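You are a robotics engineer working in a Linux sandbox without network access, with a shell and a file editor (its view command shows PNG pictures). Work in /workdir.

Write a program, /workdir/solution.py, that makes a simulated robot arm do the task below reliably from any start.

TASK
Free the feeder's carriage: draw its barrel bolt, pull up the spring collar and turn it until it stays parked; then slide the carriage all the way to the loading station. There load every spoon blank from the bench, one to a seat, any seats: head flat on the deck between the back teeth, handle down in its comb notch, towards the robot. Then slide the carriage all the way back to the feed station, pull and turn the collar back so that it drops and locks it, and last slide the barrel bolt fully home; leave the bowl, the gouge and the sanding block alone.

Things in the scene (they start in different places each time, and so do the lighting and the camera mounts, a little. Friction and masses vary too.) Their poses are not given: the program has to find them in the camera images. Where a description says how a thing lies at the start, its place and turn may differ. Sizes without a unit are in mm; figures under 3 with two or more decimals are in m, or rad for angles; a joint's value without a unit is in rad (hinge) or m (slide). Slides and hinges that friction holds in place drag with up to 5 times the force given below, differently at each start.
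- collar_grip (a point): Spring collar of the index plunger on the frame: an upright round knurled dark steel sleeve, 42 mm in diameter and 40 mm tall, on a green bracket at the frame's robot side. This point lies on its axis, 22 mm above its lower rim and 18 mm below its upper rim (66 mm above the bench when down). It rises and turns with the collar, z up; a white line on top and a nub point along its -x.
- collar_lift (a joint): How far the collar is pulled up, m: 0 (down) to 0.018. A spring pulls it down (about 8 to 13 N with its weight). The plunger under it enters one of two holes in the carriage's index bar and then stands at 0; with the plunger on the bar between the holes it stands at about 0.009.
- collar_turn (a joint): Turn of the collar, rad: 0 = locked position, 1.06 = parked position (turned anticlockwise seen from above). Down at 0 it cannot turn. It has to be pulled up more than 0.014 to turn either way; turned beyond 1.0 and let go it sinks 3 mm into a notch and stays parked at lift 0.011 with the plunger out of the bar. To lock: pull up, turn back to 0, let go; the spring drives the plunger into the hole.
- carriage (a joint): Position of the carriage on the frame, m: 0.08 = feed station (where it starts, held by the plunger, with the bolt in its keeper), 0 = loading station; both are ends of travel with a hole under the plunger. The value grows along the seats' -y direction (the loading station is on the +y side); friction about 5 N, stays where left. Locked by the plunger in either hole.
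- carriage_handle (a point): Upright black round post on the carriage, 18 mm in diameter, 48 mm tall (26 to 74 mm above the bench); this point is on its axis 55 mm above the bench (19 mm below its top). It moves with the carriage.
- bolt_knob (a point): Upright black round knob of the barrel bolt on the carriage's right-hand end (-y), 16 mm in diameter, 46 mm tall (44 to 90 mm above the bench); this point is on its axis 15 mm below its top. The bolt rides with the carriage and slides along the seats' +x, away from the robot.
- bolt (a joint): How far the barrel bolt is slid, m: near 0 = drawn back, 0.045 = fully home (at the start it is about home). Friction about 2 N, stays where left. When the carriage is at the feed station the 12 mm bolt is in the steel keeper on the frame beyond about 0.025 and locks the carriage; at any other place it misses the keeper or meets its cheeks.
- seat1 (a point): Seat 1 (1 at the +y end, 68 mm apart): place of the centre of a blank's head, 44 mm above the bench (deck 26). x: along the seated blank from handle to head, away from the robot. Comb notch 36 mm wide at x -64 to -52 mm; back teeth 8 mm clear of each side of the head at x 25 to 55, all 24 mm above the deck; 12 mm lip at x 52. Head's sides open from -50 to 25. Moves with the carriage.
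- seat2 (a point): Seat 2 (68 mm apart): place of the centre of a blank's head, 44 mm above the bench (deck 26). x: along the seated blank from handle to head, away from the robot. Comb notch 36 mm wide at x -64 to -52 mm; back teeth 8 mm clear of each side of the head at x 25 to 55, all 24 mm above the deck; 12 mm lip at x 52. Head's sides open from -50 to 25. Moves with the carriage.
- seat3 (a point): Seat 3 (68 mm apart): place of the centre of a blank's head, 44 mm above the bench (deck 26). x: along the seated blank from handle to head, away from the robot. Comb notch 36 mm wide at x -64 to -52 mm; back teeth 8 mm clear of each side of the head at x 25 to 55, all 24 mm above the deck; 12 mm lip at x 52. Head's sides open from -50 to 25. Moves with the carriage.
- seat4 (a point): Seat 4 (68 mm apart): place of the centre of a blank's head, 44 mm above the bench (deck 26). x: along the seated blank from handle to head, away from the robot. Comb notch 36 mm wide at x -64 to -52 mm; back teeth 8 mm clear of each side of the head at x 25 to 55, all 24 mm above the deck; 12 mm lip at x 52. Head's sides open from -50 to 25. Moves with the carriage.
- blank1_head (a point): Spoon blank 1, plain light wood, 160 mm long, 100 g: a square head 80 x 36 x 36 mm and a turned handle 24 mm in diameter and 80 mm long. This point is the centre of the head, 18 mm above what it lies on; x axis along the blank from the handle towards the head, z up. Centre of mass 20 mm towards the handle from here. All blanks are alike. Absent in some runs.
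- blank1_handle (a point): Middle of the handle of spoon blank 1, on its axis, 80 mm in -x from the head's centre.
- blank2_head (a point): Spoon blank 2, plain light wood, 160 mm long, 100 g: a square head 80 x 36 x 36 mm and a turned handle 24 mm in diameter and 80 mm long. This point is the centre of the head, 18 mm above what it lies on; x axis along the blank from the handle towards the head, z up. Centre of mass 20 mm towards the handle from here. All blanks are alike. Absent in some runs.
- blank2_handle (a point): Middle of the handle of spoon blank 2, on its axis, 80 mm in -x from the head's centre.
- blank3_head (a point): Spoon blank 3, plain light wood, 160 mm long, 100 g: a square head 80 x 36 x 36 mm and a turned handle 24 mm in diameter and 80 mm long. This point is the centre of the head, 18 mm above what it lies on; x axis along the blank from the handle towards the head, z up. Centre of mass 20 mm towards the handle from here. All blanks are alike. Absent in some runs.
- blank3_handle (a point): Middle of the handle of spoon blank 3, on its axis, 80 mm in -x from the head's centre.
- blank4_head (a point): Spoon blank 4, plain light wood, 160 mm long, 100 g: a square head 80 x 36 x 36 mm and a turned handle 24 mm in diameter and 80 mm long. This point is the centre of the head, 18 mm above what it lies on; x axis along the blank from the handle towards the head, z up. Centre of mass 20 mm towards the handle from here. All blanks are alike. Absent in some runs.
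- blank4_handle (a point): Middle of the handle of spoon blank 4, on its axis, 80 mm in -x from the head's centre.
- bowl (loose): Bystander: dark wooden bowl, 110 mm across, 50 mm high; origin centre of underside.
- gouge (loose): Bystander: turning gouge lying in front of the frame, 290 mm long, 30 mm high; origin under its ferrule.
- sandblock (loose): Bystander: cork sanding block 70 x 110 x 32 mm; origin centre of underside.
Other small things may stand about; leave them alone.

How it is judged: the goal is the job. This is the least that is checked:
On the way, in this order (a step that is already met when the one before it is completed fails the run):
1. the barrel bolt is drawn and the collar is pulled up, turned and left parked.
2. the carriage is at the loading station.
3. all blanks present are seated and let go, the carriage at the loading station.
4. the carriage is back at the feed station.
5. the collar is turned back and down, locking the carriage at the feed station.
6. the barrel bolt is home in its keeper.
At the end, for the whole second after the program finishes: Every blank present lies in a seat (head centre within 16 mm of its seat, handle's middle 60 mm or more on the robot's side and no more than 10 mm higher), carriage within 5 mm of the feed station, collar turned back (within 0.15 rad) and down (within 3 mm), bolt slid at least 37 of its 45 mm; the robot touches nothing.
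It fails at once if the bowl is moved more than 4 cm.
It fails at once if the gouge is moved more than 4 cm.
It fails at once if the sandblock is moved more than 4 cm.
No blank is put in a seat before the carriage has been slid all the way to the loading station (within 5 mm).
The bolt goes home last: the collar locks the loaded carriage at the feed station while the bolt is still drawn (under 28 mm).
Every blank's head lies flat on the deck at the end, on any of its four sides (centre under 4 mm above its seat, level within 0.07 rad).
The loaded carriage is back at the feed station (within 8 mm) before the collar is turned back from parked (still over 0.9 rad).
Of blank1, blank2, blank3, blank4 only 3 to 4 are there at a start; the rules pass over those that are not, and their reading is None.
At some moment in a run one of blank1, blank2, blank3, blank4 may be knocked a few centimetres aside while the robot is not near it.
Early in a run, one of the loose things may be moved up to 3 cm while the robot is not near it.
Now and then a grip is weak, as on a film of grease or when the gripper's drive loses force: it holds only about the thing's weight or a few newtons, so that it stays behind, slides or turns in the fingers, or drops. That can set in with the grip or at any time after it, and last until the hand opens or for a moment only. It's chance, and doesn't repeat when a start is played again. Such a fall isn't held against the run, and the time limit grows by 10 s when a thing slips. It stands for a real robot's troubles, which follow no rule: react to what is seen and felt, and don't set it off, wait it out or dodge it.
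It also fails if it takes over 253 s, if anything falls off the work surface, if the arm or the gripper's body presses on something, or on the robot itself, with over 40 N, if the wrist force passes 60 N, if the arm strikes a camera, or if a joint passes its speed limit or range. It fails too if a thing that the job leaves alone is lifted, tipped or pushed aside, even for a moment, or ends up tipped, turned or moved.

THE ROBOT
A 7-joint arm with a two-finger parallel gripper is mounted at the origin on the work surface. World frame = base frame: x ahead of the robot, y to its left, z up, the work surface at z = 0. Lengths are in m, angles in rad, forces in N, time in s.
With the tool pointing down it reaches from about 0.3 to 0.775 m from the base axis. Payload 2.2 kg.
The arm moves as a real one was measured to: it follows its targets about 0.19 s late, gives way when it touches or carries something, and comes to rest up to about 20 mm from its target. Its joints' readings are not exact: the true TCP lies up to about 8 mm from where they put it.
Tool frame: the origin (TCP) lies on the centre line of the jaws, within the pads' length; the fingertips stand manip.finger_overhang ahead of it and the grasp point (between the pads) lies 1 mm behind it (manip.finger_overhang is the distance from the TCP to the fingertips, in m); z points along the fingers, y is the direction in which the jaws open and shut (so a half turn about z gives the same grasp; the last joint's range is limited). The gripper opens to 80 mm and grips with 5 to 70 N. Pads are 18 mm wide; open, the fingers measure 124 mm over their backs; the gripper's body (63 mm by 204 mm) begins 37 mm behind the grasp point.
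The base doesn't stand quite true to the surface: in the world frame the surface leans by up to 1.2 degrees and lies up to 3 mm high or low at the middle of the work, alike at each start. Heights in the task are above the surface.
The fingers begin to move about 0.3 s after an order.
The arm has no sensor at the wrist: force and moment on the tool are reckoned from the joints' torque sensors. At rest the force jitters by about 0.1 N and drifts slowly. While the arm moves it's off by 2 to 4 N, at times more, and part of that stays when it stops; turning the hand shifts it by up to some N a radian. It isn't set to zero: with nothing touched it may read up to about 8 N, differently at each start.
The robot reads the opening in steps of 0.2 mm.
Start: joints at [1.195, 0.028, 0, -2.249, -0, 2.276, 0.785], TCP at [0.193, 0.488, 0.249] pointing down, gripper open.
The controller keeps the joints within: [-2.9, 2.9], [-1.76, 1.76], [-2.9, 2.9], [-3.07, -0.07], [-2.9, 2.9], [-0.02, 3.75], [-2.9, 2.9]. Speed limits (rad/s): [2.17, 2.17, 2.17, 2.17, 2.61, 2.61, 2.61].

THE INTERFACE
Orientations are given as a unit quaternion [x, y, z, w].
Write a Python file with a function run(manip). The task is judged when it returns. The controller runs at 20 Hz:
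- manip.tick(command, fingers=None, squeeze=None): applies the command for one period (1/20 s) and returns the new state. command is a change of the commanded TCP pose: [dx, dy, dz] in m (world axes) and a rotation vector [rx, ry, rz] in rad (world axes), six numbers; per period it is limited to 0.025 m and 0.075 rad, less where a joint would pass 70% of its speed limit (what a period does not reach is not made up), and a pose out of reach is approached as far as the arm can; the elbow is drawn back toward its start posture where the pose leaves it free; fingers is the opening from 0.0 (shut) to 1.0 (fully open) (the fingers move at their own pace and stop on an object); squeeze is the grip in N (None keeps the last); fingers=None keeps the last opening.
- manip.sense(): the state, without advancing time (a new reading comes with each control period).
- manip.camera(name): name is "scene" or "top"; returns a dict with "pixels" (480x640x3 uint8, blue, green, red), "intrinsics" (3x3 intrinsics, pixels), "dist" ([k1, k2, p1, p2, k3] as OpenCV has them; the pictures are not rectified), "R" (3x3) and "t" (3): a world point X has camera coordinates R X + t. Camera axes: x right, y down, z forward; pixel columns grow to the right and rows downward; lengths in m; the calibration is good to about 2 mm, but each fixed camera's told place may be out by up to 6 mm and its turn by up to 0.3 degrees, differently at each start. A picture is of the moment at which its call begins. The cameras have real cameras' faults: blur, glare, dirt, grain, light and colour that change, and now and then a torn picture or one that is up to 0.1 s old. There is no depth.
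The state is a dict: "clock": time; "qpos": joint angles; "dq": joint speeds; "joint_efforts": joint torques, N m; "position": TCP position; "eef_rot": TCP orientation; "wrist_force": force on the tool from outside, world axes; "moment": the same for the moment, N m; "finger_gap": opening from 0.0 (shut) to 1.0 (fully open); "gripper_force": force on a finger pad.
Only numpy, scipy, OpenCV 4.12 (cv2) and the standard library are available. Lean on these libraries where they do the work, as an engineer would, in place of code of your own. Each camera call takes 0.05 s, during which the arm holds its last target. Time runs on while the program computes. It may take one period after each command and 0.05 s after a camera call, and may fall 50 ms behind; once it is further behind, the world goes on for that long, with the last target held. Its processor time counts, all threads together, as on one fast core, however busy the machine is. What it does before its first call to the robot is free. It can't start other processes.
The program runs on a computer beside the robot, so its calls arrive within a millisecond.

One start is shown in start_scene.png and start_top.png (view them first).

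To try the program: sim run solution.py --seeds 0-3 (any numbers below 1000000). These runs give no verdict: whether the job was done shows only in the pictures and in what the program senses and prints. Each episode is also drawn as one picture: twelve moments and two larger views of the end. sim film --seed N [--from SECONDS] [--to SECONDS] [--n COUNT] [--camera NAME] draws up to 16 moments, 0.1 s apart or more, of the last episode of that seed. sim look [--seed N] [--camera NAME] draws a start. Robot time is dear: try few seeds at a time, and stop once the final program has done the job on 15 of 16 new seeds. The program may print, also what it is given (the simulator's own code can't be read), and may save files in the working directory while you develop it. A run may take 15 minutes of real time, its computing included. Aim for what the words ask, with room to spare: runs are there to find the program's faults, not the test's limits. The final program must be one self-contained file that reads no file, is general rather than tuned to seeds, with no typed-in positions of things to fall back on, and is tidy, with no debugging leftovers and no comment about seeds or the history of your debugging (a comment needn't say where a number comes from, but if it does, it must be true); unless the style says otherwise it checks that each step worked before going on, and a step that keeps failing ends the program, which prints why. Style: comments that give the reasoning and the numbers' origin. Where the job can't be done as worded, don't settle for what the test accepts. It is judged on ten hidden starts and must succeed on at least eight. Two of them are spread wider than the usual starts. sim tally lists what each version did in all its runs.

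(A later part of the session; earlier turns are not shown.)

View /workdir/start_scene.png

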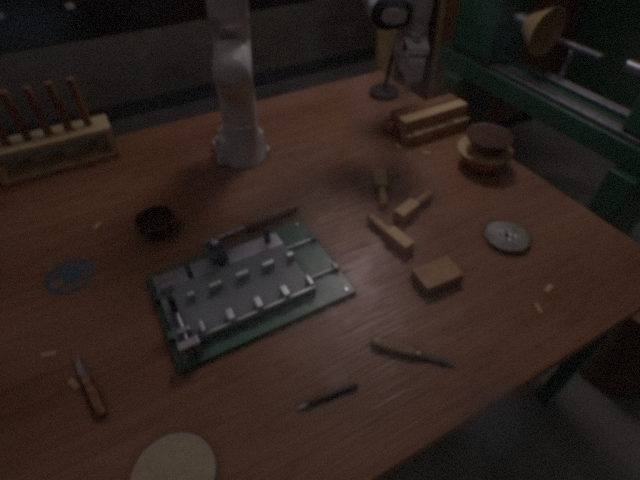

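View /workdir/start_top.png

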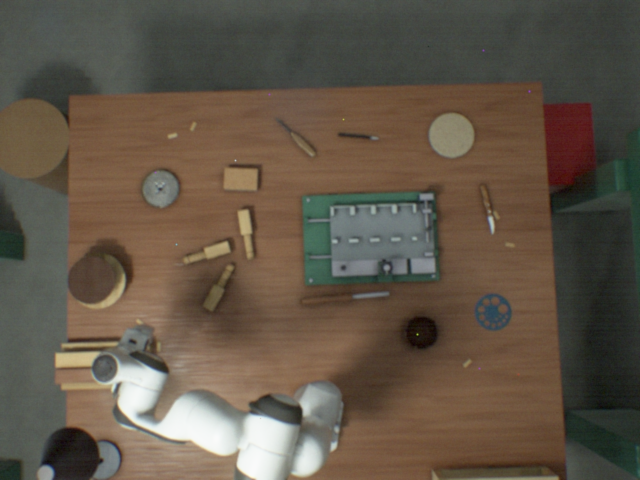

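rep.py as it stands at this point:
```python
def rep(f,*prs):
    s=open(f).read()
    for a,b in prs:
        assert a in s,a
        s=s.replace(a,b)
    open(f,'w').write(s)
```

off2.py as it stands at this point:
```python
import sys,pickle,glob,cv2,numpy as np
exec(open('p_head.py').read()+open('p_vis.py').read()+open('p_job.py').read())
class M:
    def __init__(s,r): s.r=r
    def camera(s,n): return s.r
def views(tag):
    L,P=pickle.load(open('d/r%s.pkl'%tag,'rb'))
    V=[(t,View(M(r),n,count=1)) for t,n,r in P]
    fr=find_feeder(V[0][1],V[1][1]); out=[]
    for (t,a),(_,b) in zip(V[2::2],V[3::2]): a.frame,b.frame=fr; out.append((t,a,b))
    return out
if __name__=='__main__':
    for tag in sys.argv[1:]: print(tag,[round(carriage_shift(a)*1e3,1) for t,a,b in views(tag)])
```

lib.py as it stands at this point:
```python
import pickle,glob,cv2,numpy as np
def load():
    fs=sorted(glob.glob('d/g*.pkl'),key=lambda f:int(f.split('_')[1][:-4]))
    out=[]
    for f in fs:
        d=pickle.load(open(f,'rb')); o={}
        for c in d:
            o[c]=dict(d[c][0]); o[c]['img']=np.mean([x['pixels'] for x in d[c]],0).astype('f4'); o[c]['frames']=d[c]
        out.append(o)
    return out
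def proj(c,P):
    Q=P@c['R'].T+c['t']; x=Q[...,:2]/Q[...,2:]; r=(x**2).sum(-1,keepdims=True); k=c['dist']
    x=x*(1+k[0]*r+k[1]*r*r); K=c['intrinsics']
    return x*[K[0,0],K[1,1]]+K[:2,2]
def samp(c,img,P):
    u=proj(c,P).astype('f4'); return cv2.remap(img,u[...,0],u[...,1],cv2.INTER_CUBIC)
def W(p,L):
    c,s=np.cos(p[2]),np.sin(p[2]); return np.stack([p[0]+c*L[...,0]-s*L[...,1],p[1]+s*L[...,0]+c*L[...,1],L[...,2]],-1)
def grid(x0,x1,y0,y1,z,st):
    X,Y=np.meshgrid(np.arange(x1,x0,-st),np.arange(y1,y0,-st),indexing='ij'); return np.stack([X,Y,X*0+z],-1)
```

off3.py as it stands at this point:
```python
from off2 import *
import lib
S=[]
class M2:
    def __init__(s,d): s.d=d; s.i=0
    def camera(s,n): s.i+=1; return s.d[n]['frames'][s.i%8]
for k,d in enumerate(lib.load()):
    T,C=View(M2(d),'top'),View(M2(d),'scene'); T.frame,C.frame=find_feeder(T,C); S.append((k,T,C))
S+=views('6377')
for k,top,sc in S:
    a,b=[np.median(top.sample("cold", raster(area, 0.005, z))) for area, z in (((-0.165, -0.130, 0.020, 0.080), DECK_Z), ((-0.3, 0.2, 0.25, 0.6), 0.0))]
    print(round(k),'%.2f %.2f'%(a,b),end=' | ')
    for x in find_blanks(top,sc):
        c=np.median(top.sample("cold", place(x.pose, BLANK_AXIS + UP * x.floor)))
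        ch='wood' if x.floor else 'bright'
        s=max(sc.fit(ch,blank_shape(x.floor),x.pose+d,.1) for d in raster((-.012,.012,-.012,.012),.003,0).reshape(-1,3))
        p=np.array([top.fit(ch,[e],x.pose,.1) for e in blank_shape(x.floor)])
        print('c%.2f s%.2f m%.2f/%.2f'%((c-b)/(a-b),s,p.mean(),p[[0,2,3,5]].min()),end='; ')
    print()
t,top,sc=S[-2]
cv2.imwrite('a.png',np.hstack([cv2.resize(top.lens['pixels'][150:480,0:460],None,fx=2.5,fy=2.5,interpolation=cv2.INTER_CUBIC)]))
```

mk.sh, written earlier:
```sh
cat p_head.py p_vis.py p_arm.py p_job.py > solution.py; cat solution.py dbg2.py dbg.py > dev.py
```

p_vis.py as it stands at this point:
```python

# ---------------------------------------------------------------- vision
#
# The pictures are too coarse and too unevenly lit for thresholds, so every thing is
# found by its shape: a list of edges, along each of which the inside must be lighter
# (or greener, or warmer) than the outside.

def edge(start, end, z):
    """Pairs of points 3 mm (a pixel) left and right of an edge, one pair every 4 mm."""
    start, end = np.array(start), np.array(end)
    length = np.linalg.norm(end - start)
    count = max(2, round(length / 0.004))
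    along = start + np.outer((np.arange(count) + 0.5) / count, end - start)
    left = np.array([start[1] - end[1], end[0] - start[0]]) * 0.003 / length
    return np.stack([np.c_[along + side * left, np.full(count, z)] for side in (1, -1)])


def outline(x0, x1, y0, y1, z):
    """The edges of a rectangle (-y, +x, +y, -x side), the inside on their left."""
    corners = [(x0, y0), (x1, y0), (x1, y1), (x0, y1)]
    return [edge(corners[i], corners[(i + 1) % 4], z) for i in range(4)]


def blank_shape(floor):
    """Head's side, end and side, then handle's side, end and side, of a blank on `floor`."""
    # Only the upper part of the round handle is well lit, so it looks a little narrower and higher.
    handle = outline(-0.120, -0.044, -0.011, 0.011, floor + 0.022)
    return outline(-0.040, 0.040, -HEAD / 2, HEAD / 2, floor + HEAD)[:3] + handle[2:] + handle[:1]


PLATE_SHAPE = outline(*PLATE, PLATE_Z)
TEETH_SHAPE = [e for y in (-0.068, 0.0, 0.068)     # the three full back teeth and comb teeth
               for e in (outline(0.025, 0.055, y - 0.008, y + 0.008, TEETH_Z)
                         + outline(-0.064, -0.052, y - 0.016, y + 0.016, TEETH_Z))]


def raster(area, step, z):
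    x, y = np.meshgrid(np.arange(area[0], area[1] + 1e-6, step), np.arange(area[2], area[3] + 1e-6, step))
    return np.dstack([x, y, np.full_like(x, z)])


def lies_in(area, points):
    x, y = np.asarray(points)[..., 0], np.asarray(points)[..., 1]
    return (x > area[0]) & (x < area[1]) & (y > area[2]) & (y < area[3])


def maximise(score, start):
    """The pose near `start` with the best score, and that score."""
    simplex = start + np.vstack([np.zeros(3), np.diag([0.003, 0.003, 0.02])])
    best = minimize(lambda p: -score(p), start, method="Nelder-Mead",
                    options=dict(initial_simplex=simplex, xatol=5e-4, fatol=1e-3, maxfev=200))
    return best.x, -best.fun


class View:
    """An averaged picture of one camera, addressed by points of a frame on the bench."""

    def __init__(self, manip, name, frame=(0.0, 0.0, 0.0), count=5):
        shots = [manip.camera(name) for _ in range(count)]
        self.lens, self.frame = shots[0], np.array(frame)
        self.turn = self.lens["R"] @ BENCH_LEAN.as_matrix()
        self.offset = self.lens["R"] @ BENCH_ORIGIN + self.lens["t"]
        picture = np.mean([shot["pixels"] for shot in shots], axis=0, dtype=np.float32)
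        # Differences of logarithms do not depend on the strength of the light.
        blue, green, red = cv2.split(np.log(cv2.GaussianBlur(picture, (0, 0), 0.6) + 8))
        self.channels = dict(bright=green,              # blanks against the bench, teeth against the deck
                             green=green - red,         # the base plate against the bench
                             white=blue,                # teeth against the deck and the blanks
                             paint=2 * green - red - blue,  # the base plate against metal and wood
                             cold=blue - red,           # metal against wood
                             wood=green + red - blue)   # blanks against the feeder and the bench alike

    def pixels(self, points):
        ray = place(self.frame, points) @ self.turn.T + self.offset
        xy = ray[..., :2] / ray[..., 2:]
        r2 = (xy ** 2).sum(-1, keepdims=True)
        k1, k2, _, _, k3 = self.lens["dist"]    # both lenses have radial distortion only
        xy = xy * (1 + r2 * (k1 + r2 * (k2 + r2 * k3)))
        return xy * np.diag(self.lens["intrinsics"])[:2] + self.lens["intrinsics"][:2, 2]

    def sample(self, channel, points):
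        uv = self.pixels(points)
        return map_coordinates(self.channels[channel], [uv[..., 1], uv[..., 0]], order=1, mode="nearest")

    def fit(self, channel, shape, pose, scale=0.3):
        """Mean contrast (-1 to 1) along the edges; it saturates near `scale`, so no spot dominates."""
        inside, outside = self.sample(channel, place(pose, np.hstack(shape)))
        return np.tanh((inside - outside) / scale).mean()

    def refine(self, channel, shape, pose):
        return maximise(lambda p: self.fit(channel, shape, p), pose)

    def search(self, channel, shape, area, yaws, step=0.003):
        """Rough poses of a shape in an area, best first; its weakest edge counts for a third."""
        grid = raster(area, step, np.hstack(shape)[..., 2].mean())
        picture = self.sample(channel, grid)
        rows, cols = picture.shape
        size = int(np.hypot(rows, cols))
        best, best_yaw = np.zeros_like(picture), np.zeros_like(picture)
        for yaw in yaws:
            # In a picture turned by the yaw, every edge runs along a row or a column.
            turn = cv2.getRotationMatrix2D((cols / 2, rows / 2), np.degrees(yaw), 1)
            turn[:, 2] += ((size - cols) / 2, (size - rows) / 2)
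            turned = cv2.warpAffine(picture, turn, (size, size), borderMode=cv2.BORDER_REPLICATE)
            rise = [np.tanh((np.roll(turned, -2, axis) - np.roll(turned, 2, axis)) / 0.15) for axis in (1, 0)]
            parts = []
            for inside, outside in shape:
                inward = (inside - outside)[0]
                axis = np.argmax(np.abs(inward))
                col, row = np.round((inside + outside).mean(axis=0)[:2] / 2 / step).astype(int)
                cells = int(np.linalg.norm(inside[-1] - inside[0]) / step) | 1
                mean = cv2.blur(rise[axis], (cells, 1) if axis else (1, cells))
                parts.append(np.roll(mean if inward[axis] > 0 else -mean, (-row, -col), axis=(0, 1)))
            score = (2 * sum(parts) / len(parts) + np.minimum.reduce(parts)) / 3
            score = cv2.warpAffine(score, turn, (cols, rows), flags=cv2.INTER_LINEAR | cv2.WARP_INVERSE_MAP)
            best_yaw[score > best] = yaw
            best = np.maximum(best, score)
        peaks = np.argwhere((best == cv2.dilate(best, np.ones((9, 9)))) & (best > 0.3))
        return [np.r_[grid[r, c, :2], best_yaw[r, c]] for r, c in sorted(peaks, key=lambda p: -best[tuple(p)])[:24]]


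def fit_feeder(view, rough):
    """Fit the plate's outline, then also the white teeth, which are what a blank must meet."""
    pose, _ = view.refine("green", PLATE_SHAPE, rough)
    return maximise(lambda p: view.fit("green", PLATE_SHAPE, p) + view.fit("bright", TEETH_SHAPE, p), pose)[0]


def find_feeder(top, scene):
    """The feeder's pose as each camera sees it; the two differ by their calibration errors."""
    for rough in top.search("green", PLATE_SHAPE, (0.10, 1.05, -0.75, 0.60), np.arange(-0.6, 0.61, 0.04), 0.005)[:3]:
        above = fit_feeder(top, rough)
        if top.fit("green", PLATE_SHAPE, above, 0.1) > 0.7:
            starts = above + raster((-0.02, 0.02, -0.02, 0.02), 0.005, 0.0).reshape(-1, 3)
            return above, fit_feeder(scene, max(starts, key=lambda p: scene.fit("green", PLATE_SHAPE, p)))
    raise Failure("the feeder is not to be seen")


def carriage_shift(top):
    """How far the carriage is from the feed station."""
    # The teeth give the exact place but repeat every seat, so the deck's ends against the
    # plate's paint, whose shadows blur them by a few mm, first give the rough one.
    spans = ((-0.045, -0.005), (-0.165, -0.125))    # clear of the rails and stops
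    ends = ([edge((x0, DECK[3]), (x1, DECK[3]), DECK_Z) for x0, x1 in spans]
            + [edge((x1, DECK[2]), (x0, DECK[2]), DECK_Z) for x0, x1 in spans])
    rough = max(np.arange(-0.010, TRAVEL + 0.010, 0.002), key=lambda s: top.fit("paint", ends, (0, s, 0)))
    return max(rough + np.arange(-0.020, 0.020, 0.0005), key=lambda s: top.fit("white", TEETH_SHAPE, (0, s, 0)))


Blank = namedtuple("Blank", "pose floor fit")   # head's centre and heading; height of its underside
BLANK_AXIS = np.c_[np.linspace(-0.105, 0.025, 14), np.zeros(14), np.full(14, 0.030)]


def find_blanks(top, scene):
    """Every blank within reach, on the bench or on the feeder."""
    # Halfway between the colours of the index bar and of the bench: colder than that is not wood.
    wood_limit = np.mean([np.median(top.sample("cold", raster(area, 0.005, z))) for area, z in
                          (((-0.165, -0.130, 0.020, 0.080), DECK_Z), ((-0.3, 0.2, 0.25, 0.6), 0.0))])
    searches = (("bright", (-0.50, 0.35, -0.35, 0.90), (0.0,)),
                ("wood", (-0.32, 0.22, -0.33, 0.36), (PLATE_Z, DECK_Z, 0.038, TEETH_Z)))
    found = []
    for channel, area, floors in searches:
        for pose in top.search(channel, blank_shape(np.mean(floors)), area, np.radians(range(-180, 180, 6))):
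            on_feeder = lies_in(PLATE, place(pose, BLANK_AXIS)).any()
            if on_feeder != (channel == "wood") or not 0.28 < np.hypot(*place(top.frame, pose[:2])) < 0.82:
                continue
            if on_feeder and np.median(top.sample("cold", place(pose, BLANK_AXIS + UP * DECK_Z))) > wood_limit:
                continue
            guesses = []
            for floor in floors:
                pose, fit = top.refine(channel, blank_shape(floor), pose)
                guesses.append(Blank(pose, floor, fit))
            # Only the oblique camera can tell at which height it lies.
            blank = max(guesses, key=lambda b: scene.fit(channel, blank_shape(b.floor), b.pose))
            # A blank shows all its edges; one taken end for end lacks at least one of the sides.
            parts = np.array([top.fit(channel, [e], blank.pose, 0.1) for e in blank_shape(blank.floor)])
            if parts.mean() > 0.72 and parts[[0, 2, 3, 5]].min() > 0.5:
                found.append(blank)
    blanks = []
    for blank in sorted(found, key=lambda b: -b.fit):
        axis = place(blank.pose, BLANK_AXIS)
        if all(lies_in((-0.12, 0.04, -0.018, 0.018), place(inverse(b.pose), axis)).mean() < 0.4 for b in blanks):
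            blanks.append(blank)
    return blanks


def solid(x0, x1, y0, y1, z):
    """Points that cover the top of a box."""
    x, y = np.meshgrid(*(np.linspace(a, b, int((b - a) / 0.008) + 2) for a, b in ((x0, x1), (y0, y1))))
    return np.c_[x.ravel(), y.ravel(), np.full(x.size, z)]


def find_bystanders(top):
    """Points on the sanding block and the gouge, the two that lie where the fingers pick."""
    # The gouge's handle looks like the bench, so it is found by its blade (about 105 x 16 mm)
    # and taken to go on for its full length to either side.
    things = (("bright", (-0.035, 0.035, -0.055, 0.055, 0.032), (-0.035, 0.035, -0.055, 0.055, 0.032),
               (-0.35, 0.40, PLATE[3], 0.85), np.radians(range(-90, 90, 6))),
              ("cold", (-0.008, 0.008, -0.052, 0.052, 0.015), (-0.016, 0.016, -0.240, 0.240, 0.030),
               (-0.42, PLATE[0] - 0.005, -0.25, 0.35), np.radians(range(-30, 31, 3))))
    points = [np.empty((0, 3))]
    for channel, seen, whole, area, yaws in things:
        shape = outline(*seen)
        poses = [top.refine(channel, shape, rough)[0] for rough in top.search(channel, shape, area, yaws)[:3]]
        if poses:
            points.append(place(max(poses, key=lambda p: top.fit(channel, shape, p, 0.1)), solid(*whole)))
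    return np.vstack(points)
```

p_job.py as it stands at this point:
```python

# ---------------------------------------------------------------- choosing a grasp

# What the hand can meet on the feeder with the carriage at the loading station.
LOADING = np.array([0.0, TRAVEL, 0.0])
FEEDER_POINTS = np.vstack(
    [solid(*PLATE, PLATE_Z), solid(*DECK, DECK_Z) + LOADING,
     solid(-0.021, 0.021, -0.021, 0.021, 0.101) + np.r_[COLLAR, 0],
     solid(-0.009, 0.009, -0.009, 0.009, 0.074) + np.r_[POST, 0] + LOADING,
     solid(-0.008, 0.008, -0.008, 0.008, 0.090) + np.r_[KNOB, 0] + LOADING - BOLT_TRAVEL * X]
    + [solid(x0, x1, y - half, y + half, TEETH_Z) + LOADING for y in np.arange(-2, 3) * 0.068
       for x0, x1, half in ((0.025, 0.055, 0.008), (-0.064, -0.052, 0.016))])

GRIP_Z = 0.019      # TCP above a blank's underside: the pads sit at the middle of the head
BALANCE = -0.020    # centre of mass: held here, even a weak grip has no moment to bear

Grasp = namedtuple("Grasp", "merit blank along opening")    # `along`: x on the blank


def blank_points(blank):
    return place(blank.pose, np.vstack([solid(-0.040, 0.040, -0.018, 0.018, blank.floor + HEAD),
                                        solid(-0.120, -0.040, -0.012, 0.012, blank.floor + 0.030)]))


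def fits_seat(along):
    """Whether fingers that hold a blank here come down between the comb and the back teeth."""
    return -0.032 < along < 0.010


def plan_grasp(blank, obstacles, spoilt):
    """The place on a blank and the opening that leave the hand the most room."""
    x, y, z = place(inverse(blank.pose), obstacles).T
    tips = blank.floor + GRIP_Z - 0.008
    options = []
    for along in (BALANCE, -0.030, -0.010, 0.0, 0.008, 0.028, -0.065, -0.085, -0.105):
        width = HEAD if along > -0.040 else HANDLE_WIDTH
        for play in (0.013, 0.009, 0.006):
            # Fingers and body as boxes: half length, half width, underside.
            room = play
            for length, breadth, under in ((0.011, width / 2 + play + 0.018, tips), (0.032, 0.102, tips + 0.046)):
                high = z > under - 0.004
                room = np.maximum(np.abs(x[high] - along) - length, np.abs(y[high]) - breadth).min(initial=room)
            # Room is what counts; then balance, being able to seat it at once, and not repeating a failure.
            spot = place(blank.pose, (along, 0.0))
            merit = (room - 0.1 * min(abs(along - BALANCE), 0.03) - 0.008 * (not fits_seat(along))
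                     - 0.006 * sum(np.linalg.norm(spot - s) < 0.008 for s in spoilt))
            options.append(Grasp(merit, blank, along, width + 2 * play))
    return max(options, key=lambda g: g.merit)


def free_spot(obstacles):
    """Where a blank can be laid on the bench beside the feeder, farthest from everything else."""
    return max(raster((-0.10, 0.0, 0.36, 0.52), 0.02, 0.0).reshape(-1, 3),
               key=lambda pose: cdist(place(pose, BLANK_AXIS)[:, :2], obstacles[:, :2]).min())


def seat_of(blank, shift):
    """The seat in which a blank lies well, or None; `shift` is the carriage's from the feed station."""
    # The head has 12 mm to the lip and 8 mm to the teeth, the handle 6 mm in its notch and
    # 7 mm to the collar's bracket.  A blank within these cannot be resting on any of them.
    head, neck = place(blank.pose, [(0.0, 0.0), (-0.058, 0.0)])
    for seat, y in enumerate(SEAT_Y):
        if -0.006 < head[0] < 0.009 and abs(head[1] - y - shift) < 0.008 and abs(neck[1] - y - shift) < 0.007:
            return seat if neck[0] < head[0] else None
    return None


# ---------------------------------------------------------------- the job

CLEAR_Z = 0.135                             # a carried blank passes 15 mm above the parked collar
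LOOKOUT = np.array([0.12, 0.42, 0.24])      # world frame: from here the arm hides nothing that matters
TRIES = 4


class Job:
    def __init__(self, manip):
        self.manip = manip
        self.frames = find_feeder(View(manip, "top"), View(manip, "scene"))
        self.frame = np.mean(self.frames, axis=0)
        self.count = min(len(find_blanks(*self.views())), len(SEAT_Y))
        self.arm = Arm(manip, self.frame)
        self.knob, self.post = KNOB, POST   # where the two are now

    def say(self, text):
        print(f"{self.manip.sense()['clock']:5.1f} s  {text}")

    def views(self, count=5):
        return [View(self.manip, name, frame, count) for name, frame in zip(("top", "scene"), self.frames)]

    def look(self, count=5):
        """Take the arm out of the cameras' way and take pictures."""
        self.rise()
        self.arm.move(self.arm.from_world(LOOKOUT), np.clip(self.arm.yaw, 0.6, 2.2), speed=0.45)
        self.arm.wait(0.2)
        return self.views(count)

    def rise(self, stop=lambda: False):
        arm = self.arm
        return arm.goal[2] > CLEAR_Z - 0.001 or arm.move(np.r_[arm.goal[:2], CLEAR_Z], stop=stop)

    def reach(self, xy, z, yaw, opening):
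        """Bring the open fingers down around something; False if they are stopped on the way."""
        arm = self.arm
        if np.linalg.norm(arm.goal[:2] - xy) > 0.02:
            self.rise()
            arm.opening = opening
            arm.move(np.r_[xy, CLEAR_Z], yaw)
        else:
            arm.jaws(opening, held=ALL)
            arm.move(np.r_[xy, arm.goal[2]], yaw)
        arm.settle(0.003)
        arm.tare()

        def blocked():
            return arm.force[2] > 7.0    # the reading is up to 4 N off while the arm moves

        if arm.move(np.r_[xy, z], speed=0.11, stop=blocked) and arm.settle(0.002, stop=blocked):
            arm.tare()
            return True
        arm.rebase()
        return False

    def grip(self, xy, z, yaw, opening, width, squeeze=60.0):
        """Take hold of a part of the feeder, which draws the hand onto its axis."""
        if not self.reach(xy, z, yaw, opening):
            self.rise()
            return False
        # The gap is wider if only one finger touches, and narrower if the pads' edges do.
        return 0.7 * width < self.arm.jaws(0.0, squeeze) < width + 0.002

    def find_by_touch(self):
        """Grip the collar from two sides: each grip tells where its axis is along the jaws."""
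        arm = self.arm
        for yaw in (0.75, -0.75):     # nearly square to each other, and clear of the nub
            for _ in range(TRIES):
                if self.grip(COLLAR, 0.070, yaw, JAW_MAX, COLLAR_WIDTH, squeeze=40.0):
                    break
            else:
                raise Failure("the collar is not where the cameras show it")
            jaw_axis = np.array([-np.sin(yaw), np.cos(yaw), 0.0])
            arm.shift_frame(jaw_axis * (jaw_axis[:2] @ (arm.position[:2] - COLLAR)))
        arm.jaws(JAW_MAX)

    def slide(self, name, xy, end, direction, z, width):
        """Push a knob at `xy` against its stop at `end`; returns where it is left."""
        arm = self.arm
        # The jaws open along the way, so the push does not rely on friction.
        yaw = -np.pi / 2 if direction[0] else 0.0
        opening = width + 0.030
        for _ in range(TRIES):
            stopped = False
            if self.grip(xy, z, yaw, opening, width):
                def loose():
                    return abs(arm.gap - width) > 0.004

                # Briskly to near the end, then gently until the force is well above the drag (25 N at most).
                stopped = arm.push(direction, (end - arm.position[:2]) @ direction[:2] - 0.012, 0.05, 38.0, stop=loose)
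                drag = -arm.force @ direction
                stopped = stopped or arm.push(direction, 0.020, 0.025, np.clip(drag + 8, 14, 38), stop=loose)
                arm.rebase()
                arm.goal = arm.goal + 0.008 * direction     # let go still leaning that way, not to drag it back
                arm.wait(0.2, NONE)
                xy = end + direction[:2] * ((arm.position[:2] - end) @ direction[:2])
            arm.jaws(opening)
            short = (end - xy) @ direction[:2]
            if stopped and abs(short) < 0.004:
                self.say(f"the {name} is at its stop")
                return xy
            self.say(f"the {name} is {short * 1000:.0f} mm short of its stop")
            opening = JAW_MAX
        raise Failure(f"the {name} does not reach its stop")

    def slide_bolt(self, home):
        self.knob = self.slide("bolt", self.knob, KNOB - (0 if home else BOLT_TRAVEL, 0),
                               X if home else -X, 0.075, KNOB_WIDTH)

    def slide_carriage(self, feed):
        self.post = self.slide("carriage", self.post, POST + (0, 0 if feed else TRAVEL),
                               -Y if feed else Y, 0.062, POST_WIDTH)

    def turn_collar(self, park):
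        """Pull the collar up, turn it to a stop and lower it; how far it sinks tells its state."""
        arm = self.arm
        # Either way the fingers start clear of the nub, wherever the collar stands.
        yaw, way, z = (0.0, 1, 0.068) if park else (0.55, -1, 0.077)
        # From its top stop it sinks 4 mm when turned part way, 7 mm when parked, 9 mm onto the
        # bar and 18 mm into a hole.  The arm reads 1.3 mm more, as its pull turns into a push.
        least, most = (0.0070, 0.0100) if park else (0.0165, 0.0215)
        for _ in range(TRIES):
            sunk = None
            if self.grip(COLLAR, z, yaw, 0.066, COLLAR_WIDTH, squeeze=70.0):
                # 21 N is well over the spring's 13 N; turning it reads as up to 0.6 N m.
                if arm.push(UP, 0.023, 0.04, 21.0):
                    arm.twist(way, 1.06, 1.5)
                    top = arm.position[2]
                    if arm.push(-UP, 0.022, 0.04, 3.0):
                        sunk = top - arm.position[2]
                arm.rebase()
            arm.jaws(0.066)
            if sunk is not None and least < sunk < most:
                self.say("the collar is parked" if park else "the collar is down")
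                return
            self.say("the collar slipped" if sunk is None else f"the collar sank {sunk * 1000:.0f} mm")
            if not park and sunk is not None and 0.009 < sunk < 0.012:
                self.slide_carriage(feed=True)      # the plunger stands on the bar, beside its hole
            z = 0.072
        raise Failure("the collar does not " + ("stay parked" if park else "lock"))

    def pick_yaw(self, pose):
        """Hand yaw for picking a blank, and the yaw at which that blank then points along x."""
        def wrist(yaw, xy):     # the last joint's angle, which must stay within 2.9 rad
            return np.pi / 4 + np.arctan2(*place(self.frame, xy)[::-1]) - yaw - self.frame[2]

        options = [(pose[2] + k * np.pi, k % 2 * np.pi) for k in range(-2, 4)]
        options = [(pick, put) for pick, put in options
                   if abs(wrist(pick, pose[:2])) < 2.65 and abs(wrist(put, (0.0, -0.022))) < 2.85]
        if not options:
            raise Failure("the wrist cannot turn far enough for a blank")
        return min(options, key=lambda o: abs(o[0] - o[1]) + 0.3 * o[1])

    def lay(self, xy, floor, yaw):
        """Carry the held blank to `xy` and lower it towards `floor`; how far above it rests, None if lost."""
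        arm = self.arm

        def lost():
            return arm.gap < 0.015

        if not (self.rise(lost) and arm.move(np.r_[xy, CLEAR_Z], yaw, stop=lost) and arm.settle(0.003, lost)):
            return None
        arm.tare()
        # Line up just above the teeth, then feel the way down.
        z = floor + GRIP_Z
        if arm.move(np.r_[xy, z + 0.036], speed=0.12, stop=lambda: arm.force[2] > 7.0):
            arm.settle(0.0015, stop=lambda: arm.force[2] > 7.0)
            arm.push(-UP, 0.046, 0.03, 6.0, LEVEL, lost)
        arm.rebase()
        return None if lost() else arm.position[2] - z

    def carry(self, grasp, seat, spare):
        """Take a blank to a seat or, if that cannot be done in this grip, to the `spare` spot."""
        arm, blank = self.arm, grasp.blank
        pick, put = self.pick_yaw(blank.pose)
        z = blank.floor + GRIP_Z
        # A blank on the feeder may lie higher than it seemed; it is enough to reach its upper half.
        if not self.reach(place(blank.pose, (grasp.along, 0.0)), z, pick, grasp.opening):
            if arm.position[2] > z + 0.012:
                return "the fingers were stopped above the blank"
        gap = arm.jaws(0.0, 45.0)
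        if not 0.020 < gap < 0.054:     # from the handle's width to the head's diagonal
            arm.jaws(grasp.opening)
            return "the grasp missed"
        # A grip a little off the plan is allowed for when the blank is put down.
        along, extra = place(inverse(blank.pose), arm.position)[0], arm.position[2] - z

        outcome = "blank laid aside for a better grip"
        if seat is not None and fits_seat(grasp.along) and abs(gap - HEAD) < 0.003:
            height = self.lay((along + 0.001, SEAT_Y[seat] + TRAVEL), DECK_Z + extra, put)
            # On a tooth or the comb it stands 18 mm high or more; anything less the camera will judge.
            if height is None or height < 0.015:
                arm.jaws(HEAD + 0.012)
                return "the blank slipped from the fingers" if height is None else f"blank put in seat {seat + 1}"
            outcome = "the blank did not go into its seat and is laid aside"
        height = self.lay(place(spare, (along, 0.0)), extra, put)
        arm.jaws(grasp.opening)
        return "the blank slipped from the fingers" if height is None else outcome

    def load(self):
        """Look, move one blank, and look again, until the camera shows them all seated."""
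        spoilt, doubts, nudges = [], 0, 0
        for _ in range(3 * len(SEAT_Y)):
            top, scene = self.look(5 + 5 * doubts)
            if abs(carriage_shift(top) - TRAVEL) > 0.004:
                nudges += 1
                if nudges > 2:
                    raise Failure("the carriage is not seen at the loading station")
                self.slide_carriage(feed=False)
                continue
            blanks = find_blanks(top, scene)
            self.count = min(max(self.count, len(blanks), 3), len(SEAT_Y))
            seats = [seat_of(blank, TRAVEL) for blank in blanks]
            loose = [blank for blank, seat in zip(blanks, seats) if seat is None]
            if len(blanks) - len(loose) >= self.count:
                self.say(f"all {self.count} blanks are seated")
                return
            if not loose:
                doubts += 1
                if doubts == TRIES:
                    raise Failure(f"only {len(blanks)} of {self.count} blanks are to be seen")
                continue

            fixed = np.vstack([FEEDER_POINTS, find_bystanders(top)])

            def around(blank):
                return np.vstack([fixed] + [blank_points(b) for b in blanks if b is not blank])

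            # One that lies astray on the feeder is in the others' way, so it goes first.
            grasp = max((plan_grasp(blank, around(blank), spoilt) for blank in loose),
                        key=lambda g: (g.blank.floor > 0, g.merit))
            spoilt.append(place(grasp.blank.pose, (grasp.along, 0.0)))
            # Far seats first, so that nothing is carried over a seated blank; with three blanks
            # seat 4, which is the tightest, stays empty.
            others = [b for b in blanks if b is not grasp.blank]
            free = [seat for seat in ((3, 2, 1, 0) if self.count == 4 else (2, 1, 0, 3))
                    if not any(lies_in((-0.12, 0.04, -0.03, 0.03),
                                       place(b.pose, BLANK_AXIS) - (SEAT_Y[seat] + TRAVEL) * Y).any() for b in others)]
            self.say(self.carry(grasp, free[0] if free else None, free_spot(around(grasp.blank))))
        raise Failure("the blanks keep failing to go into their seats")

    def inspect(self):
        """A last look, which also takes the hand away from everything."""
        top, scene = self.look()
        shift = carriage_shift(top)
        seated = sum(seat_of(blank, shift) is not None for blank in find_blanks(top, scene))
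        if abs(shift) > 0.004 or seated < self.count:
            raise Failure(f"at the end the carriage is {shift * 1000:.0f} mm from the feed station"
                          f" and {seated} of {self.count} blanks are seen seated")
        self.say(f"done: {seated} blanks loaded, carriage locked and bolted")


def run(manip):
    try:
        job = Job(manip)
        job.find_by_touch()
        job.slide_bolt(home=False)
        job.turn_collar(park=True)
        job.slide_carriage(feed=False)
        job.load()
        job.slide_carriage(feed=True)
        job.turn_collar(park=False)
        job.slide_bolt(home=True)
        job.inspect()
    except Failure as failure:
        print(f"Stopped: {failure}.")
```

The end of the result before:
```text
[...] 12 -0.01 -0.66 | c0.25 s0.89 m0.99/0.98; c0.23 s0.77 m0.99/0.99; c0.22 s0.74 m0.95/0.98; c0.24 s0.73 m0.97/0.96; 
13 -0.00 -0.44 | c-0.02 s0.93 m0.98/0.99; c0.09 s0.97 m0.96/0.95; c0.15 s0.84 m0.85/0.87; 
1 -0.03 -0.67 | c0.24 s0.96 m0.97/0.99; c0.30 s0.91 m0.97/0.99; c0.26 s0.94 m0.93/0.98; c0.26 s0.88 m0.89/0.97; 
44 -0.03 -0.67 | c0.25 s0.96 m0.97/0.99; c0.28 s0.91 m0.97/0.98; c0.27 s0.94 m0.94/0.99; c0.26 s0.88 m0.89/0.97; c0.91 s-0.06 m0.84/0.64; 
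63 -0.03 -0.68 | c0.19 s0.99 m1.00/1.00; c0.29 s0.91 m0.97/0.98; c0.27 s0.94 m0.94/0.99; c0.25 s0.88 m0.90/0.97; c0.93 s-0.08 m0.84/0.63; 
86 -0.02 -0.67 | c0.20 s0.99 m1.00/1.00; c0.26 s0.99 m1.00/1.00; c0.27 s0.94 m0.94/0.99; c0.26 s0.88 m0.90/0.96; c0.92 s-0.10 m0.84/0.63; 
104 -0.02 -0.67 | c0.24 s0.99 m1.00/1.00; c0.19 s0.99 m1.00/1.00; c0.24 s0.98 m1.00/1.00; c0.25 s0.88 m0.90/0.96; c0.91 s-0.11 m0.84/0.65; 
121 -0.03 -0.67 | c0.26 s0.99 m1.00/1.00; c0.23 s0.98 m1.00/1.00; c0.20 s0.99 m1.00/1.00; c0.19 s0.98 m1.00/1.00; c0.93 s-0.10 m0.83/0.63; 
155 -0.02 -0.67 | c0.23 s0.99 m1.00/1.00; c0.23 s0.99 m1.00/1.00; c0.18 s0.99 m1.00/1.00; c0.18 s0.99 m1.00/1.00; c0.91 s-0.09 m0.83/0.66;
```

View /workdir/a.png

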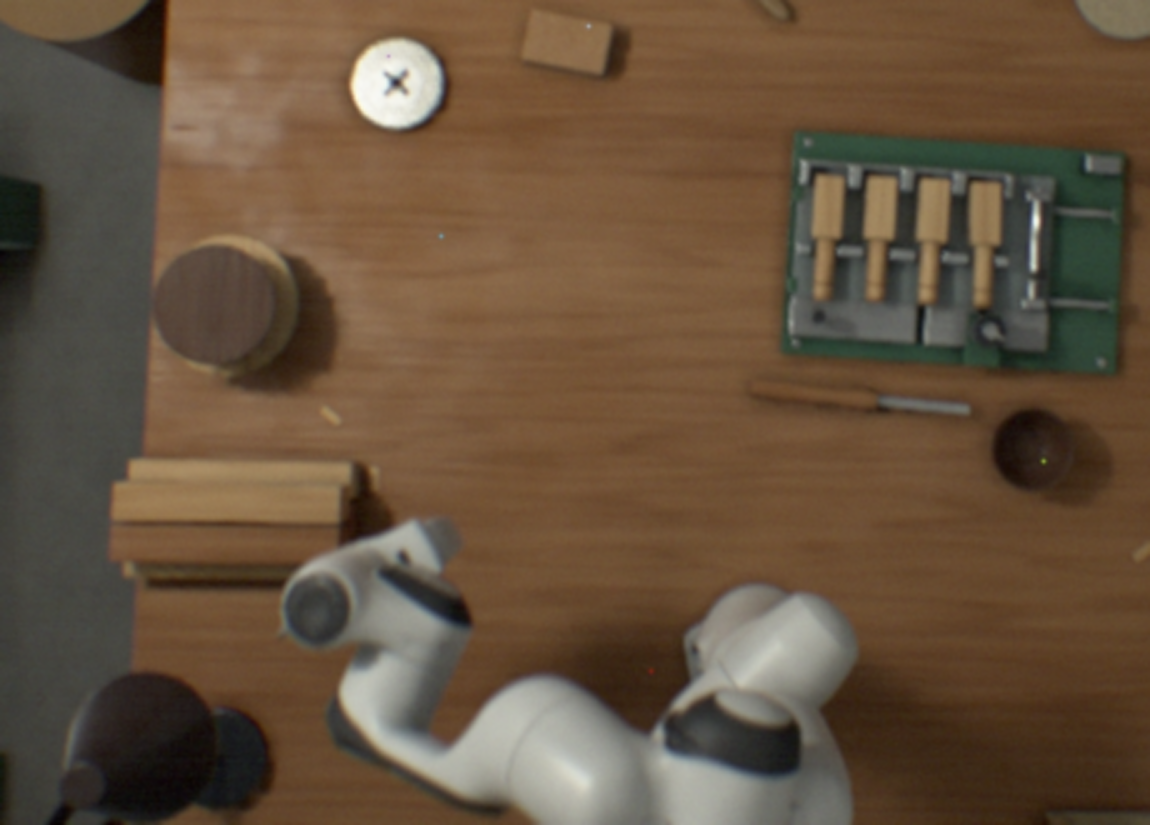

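```bash
cd /workdir; python3 - <<'E'
from rep import rep
s=open('p_vis.py').read(); i=s.index('    # Halfway between the colours'); j=s.index('    searches = ')
s=s[:i]+s[j:]; open('p_vis.py','w').write(s)
rep('p_vis.py',("""            if on_feeder != (channel == "wood") or not 0.28 < np.hypot(*place(top.frame, pose[:2])) < 0.82:
                continue
            if on_feeder and np.median(top.sample("cold", place(pose, BLANK_AXIS + UP * DECK_Z))) > wood_limit:
                continue
""","""            world = place(top.frame, pose[:2])
            # Behind x = 0.2 the picture shows the waiting arm rather than the bench.
            if on_feeder != (channel == "wood") or world[0] < 0.2 or np.linalg.norm(world) > 0.82:
                continue
"""),("""            # A blank shows all its edges; one taken end for end lacks at least one of the sides.
            parts = np.array([top.fit(channel, [e], blank.pose, 0.1) for e in blank_shape(blank.floor)])
            if parts.mean() > 0.72 and parts[[0, 2, 3, 5]].min() > 0.5:
                found.append(blank)
""","""            if is_blank(top, scene, channel, blank):
                found.append(blank)
"""),("def find_blanks(",'''def is_blank(top, scene, channel, blank):
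    """A blank shows all its edges from above; one taken end for end lacks at least one side."""
    shape = blank_shape(blank.floor)
    parts = np.array([top.fit(channel, [e], blank.pose, 0.1) for e in shape])
    weakest_side = parts[[0, 2, 3, 5]].min()
    if parts.mean() < 0.65 or weakest_side < 0.45:
        return False
    # Unless that is beyond doubt, the other camera must see it too, give or take their disagreement.
    nearby = blank.pose + raster((-0.012, 0.012, -0.012, 0.012), 0.004, 0.0).reshape(-1, 3)
    return (parts.mean() > 0.9 and weakest_side > 0.85) or max(scene.fit(channel, shape, p, 0.1) for p in nearby) > 0.5


def find_blanks('''))
s=open('p_job.py').read(); i=s.index('    def slide(self'); j=s.index('    def turn_collar')
s=s[:i]+'''    def slide(self, name, xy, end, direction, z, width, force):
        """Push a knob at `xy` against its stop at `end`, with up to `force`; returns where it is left."""
        arm = self.arm
        # The jaws open along the way, so the push does not rely on friction.
        yaw = -np.pi / 2 if direction[0] else 0.0
        opening = width + 0.030

        def loose():
            return abs(arm.gap - width) > 0.004

        for _ in range(TRIES):
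            stopped = False
            if self.grip(xy, z, yaw, opening, width):
                # Briskly to near the end, gently onto the stop.
                way = (end - arm.position[:2]) @ direction[:2]
                stopped = (arm.push(direction, way - 0.012, 0.05, force, stop=loose)
                           or arm.push(direction, 0.020, 0.03, force, stop=loose))
                arm.rebase()
                arm.goal = arm.goal + 0.008 * direction     # let go still leaning that way, not to drag it back
                arm.wait(0.3, NONE)
                xy = end + direction[:2] * ((arm.position[:2] - end) @ direction[:2])
            arm.jaws(opening)
            short = (end - xy) @ direction[:2]
            if stopped and abs(short) < 0.004:
                self.say(f"the {name} is at its stop")
                return xy
            self.say(f"the {name} did not meet its stop ({short * 1000:.0f} mm to go)")
            opening = JAW_MAX
        raise Failure(f"the {name} does not reach its stop")

    def slide_bolt(self, home):
        # It drags with up to 10 N.
        self.knob = self.slide("bolt", self.knob, KNOB - (0 if home else BOLT_TRAVEL, 0),
                               X if home else -X, 0.075, KNOB_WIDTH, force=20.0)

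    def slide_carriage(self, feed):
        # It drags with up to 25 N; the wrist must stay under 60 N.
        self.post = self.slide("carriage", self.post, POST + (0, 0 if feed else TRAVEL),
                               -Y if feed else Y, 0.062, POST_WIDTH, force=34.0)

'''+s[j:]; open('p_job.py','w').write(s)
rep('p_job.py',("def plan_grasp(blank, obstacles, spoilt):","def plan_grasp(blank, obstacles, blocked):"),
("the most room.\"\"\"\n","the most room.\"\"\"\n    # Earlier grasps that something unseen stopped count only while the blank lies where it lay then.\n    tried = [g.along for g in blocked if np.linalg.norm(g.blank.pose[:2] - blank.pose[:2]) < 0.006]\n"),
("            spot = place(blank.pose, (along, 0.0))\n",""),
("0.006 * sum(np.linalg.norm(spot - s) < 0.008 for s in spoilt))","0.012 * sum(abs(along - t) < 0.025 for t in tried))"),
("spoilt, doubts, nudges = [], 0, 0","doubts = nudges = 0"),("around(blank), spoilt)","around(blank), self.blocked)"),
("            spoilt.append(place(grasp.blank.pose, (grasp.along, 0.0)))\n",""),
("                return \"the fingers were stopped","                self.blocked.append(grasp)\n                return \"the fingers were stopped"),
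("# where the two are now\n","# where the two are now\n        self.blocked = []                   # grasps that could not be reached\n"),
("along + 0.001, SEAT_Y","along + 0.0015, SEAT_Y"))
open('dbg2.py','a').write('''_w(Job,'find_by_touch',lambda r,s:print('   FRAME',_r(s.frame),_r(s.arm.from_world(BENCH_ORIGIN+BENCH_LEAN.apply([*s.frame[:2],0])))))
_w(Job,'pick_yaw',lambda r,s,p:print('   PICK',_r(p),np.round(r,2)))
''')
E
cat > off4.py <<'E'
from off2 import *
import lib
class M2:
    def __init__(s,d,g): s.d=d; s.i=0; s.g=g
    def camera(s,n): s.i+=1; r=s.d[n]['frames'][s.i%8]; return dict(r,pixels=np.clip(r['pixels']*s.g,0,255).astype('u1'))
D=lib.load()
for g in (1.,1.25,.45):
  o=[]
  for k,d in enumerate(D):
    try:
        T,C=View(M2(d,g),'top'),View(M2(d,g),'scene'); T.frame,C.frame=find_feeder(T,C); o.append(len(find_blanks(T,C)))
    except Failure: o.append('F')
  print(g,o)
print([(len(find_blanks(a,b)),float(carriage_shift(a).round(4))) for t,a,b in views('6377')])
E
python3 off4.py; sed -i 's/dict(bright=green,              #/dict(bright=(green + blue) \/ 2,  #/' p_vis.py; python3 off4.py
```

```text
1.0 [4, 4, 4, 4, 3, 3, 3, 4, 3, 4, 4, 4, 4, 3]
1.25 [4, 4, 4, 4, 3, 3, 3, 4, 3, 3, 4, 4, 4, 3]
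0.45 [4, 4, 4, 4, 3, 3, 3, 4, 3, 4, 4, 4, 4, 3]
[(4, 0.001), (4, 0.081), (4, 0.081), (4, 0.0805), (4, 0.08), (4, 0.08), (4, 0.0005)]
1.0 [4, 4, 4, 4, 3, 3, 3, 4, 3, 4, 4, 4, 4, 3]
1.25 [4, 4, 4, 4, 3, 3, 3, 4, 3, 4, 4, 4, 4, 3]
0.45 [4, 4, 4, 4, 3, 3, 3, 4, 3, 4, 4, 4, 4, 3]
[(4, 0.001), (4, 0.081), (4, 0.081), (4, 0.0805), (4, 0.08), (4, 0.08), (4, 0.0005)]
```

```bash
cd /workdir; python3 off3.py | head -15; sh mk.sh; sim run dev.py --seeds 3-5 > o1.txt; grep -v -e push -e twist -e "at its stop" o1.txt
```

```text
0 0.07 -0.45 | c0.16 s0.97 m0.96/0.98; c0.21 s0.87 m0.96/0.93; c0.17 s0.84 m0.89/0.93; c0.16 s0.73 m0.93/0.87; 
1 0.12 -0.48 | c0.17 s0.95 m0.99/0.99; c0.19 s0.69 m0.99/0.99; c0.20 s0.88 m0.98/0.99; c0.20 s0.81 m0.98/0.98; 
2 -0.02 -0.67 | c0.24 s0.96 m0.97/0.99; c0.29 s0.93 m0.97/0.99; c0.26 s0.95 m0.94/0.99; c0.24 s0.89 m0.89/0.96; 
3 0.05 -0.46 | c0.20 s0.95 m0.98/0.99; c0.19 s0.97 m0.98/0.99; c0.09 s0.95 m0.99/0.98; c0.09 s0.97 m0.97/0.98; 
4 0.01 -0.61 | c0.13 s0.80 m0.97/0.95; c0.14 s0.81 m0.98/0.95; c0.13 s0.85 m0.88/0.89; 
5 0.18 -0.28 | c0.03 s0.89 m0.96/0.99; c0.11 s0.92 m0.98/0.97; c0.10 s0.94 m0.97/0.94; 
6 -0.01 -0.67 | c0.26 s0.77 m0.99/0.99; c0.31 s0.80 m0.97/0.99; c0.24 s0.84 m0.89/0.96; 
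7 -0.03 -0.56 | c0.14 s0.87 m0.99/0.99; c0.04 s0.86 m0.98/0.97; c0.02 s0.97 m0.96/0.98; c0.09 s0.98 m0.95/0.97; 
8 0.04 -0.61 | c0.16 s0.89 m0.99/0.99; c0.18 s0.95 m0.99/0.96; c0.17 s0.90 m0.96/0.97; 
9 0.01 -0.49 | c0.43 s0.78 m0.96/0.97; c0.33 s0.93 m0.98/0.98; c0.44 s0.71 m0.79/0.79; c0.21 s0.89 m0.91/0.82; 
10 0.07 -0.58 | c0.17 s0.94 m0.99/0.99; c0.15 s0.80 m0.98/0.99; c0.12 s0.86 m0.98/0.95; c0.20 s0.92 m0.98/0.97; 
11 0.02 -0.32 | c0.46 s1.00 m0.98/0.97; c0.15 s0.95 m0.94/0.95; c0.52 s0.98 m0.92/0.83; c0.07 s0.88 m0.90/0.90; 
12 -0.01 -0.66 | c0.25 s0.90 m0.99/0.98; c0.23 s0.79 m0.99/0.99; c0.22 s0.75 m0.94/0.98; c0.25 s0.74 m0.96/0.93; 
13 -0.00 -0.44 | c-0.02 s0.94 m0.97/0.98; c0.09 s0.98 m0.94/0.93; c0.15 s0.86 m0.80/0.77; 
1 -0.03 -0.67 | c0.24 s0.97 m0.97/0.99; c0.30 s0.93 m0.97/0.99; c0.26 s0.95 m0.93/0.99; c0.25 s0.90 m0.90/0.96; 
seed 3: ran (159.83 s, 9.38 s of it while the program computed)
  peaks (forces smoothed over 0.04 s; joint_speed as a share of its limit): {'wrist_N': 36.36, 'joint_speed': 0.7}
  printed:
       B [-271.4, 649.9, -3005.8] f0 q0.83 [-42.8, 553.3, -511.9] f0 q0.81 [-132.9, 497.3, 507.3] f0 q0.79 [-77.7, 399.3, -2432.4] f0 q0.75
       shift [0.0, -0.1, -0.0] gap 41.2
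       shift [-0.5, -0.6, -0.0] gap 41.2
       FRAME [625.4, -232.0, 10.3] [0.5, 0.6, 0.0]
     32.5 s  the collar is parked
       carriage 81.0
       B [-291.2, 722.0, -2635.2] f0 q0.83 [-42.8, 553.2, -511.3] f0 q0.81 [-133.0, 497.3, 506.9] f0 q0.79 [-77.6, 399.3, -2431.8] f0 q0.75
       PICK [-291.2, 722.0, -2635.2] [0.51 3.14]
       lay -0.1 [-19.2, -22.0]
       grasp [13.0, -20.0, 62.0]
     61.7 s  blank put in seat 4
       carriage 81.0
       B [3.0, -21.7, 10.1] f26 q0.94 [-42.8, 553.2, -512.0] f0 q0.81 [-132.9, 497.3, 506.8] f0 q0.79 [-77.6, 399.3, -2431.9] f0 q0.75
       PICK [-132.9, 497.3, 506.8] [0.51 0.  ]
       lay -10.2 [-16.1, 46.0]
       grasp [13.0, -20.0, 62.0]
     81.1 s  blank put in seat 3
       carriage 81.0
       B [3.1, -21.7, 10.3] f26 q0.94 [5.2, 45.4, 1.4] f26 q0.93 [-42.8, 553.2, -512.1] f0 q0.81 [-77.7, 399.3, -2432.6] f0 q0.75
       PICK [-42.8, 553.2, -512.1] [-0.51  0.  ]
       lay 3.1 [-17.4, 114.0]
       grasp [13.0, -20.0, 62.0]
     99.1 s  blank put in seat 2
       carriage 81.0
       B [3.0, -21.7, 9.8] f26 q0.94 [5.1, 45.3, -1.5] f26 q0.93 [1.4, 113.6, -16.6] f26 q0.92 [-77.6, 399.3, -2431.7] f0 q0.75
       PICK [-77.6, 399.3, -2431.7] [0.71 3.14]
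       lay 0.4 [-20.3, 182.0]
       grasp [13.0, -20.0, 62.0]
    118.2 s  blank put in seat 1
       carriage 81.0
       B [3.0, -21.7, 9.9] f26 q0.94 [5.1, 45.3, -1.0] f26 q0.93 [1.4, 113.6, -17.3] f26 q0.93 [2.3, 181.3, -25.3] f26 q0.92
    123.4 s  all 4 blanks are seated
    145.0 s  the collar is down
       carriage 0.5
       B [3.3, -102.0, 10.9] f26 q0.94 [1.6, 34.0, -10.2] f26 q0.93 [3.8, -34.9, 2.4] f26 q0.93 [1.7, 101.5, -19.3] f26 q0.92
    158.5 s  done: 4 blanks loaded, carriage locked and bolted
    TAG 9220 t=156.7
seed 4: ran (170.58 s, 9.48 s of it while the program computed)
  peaks (forces smoothed over 0.04 s; joint_speed as a share of its limit): {'wrist_N': 35.14, 'joint_speed': 0.7}
  printed:
       B [10.0, 544.3, 2127.0] f0 q0.75 [-59.2, 699.2, 2020.6] f0 q0.69 [-31.0, 413.6, 161.9] f0 q0.64
       shift [5.9, -6.4, -0.0] gap 41.2
       shift [2.4, 2.6, 0.0] gap 41.2
       FRAME [555.1, -242.8, -52.2] [-8.3, 3.8, -0.0]
     32.9 s  the collar is parked
       carriage 79.5
       B [10.0, 544.3, 2127.8] f0 q0.76 [-67.3, 715.6, 2001.2] f0 q0.75 [-31.2, 413.7, 163.2] f0 q0.65
       PICK [10.0, 544.3, 2127.8] [2.13 0.  ]
       lay 0.5 [-19.0, 46.0]
       grasp [13.0, -20.0, 62.0]
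     60.8 s  blank put in seat 3
       carriage 79.5
       B [13.7, 44.4, -10.5] f26 q0.81 [-67.3, 715.7, 2001.0] f0 q0.75 [-31.2, 413.7, 162.7] f0 q0.66
       PICK [13.7, 44.4, -10.5] [-0.01  0.  ]
       lay -0.2 [-16.7, 46.0]
       grasp [13.0, -20.0, 62.0]
     77.7 s  blank put in seat 3
       carriage 79.5
       B [-1.9, 45.1, -7.1] f26 q0.85 [-67.3, 715.7, 2000.9] f0 q0.75 [-31.6, 413.6, 162.7] f0 q0.67
       PICK [-67.3, 715.7, 2000.9] [2. 0.]
       lay -0.3 [-18.1, 114.0]
       grasp [13.0, -20.0, 62.0]
     95.9 s  blank put in seat 2
       carriage 79.5
       B [-2.0, 45.1, -6.5] f26 q0.85 [12.3, 112.1, -9.2] f26 q0.84 [-31.5, 413.7, 163.5] f0 q0.65
       PICK [12.3, 112.1, -9.2] [-0.01  0.  ]
       lay -0.1 [-16.3, 114.0]
       grasp [6.0, -20.0, 48.0]
    111.6 s  blank put in seat 2
       carriage 79.5
       B [2.7, 112.6, -16.1] f26 q0.85 [-1.9, 45.1, -6.9] f26 q0.85 [-31.3, 413.6, 162.6] f0 q0.65
       PICK [-31.3, 413.6, 162.6] [0.16 0.  ]
       lay 0.3 [-16.8, 182.0]
       grasp [13.0, -20.0, 62.0]
    129.1 s  blank put in seat 1
       carriage 79.5
       B [5.0, 179.8, 0.0] f26 q0.86 [2.7, 112.6, -17.0] f26 q0.85 [-1.9, 45.1, -6.8] f26 q0.85
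    133.9 s  all 3 blanks are seated
    154.8 s  the collar is down
       carriage 1.5
       B [5.3, 99.7, 4.2] f26 q0.85 [-0.8, -34.7, -12.0] f26 q0.84 [1.4, 32.5, -18.9] f26 q0.82
    169.1 s  done: 3 blanks loaded, carriage locked and bolted
    TAG 564 t=167.6
seed 5: ran (169.84 s, 9.69 s of it while the program computed)
  peaks (forces smoothed over 0.04 s; joint_speed as a share of its limit): {'wrist_N': 35.32, 'joint_speed': 0.65}
  printed:
       B [67.4, 286.1, 110.6] f0 q0.79 [-27.0, 391.8, 3059.3] f0 q0.74 [-194.4, 397.1, 2138.3] f0 q0.67
       shift [2.4, -2.6, -0.0] gap 41.2
       shift [0.4, 0.4, 0.0] gap 41.2
       FRAME [568.9, -136.5, -26.6] [-2.8, 2.1, -0.0]
     32.4 s  the collar is parked
       carriage 80.0
       B [67.4, 286.1, 109.5] f0 q0.79 [-27.1, 391.8, -3223.9] f0 q0.74 [-194.4, 397.1, 2137.5] f0 q0.68
       PICK [-27.1, 391.8, -3223.9] [3.06 0.  ]
       lay 0.3 [-20.0, 46.0]
       grasp [13.0, -20.0, 62.0]
     62.6 s  blank put in seat 3
       carriage 79.5
       B [9.5, 39.7, -29.3] f26 q0.92 [67.4, 286.0, 109.6] f0 q0.79 [-194.4, 397.1, 2137.4] f0 q0.68
       PICK [9.5, 39.7, -29.3] [-0.03  0.  ]
       lay -0.2 [-17.8, 46.0]
       grasp [13.0, -20.0, 62.0]
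     79.0 s  blank put in seat 3
       carriage 80.0
       B [2.2, 46.2, -8.7] f26 q0.93 [67.4, 286.0, 109.8] f0 q0.79 [-194.4, 397.1, 2137.6] f0 q0.68
       PICK [-194.4, 397.1, 2137.6] [2.14 0.  ]
       lay 0.0 [-18.3, 114.0]
       grasp [13.0, -20.0, 62.0]
     98.2 s  blank put in seat 2
       carriage 80.0
       B [2.2, 46.1, -10.2] f26 q0.94 [9.6, 113.7, 13.7] f26 q0.92 [67.4, 286.0, 109.6] f0 q0.79
       PICK [9.6, 113.7, 13.7] [0.01 0.  ]
       lay -0.1 [-18.0, 114.0]
       grasp [6.0, -20.0, 48.0]
    113.5 s  blank put in seat 2
       carriage 80.0
       B [2.2, 46.1, -9.8] f26 q0.94 [2.8, 113.3, -10.8] f26 q0.93 [67.4, 286.0, 109.4] f0 q0.79
       PICK [67.4, 286.0, 109.4] [0.11 0.  ]
       lay -0.1 [2.8, 182.0]
       grasp [7.0, 0.0, 54.0]
    129.3 s  blank put in seat 1
       carriage 80.0
       B [2.2, 46.1, -9.9] f26 q0.94 [2.7, 113.2, -12.5] f26 q0.94 [4.8, 180.8, -12.7] f26 q0.92
    134.0 s  all 3 blanks are seated
    154.5 s  the collar is down
       carriage 0.5
       B [1.7, -33.4, 2.1] f26 q0.94 [2.6, 33.7, -2.9] f26 q0.93 [4.1, 101.0, -4.2] f26 q0.93
    168.4 s  done: 3 blanks loaded, carriage locked and bolted
    TAG 3721 t=166.8
seed 3 drawn, picture: /workdir/pics/film_29_3.png
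seed 4 drawn, picture: /workdir/pics/film_29_4.png
seed 5 drawn, picture: /workdir/pics/film_29_5.png
3 run
```

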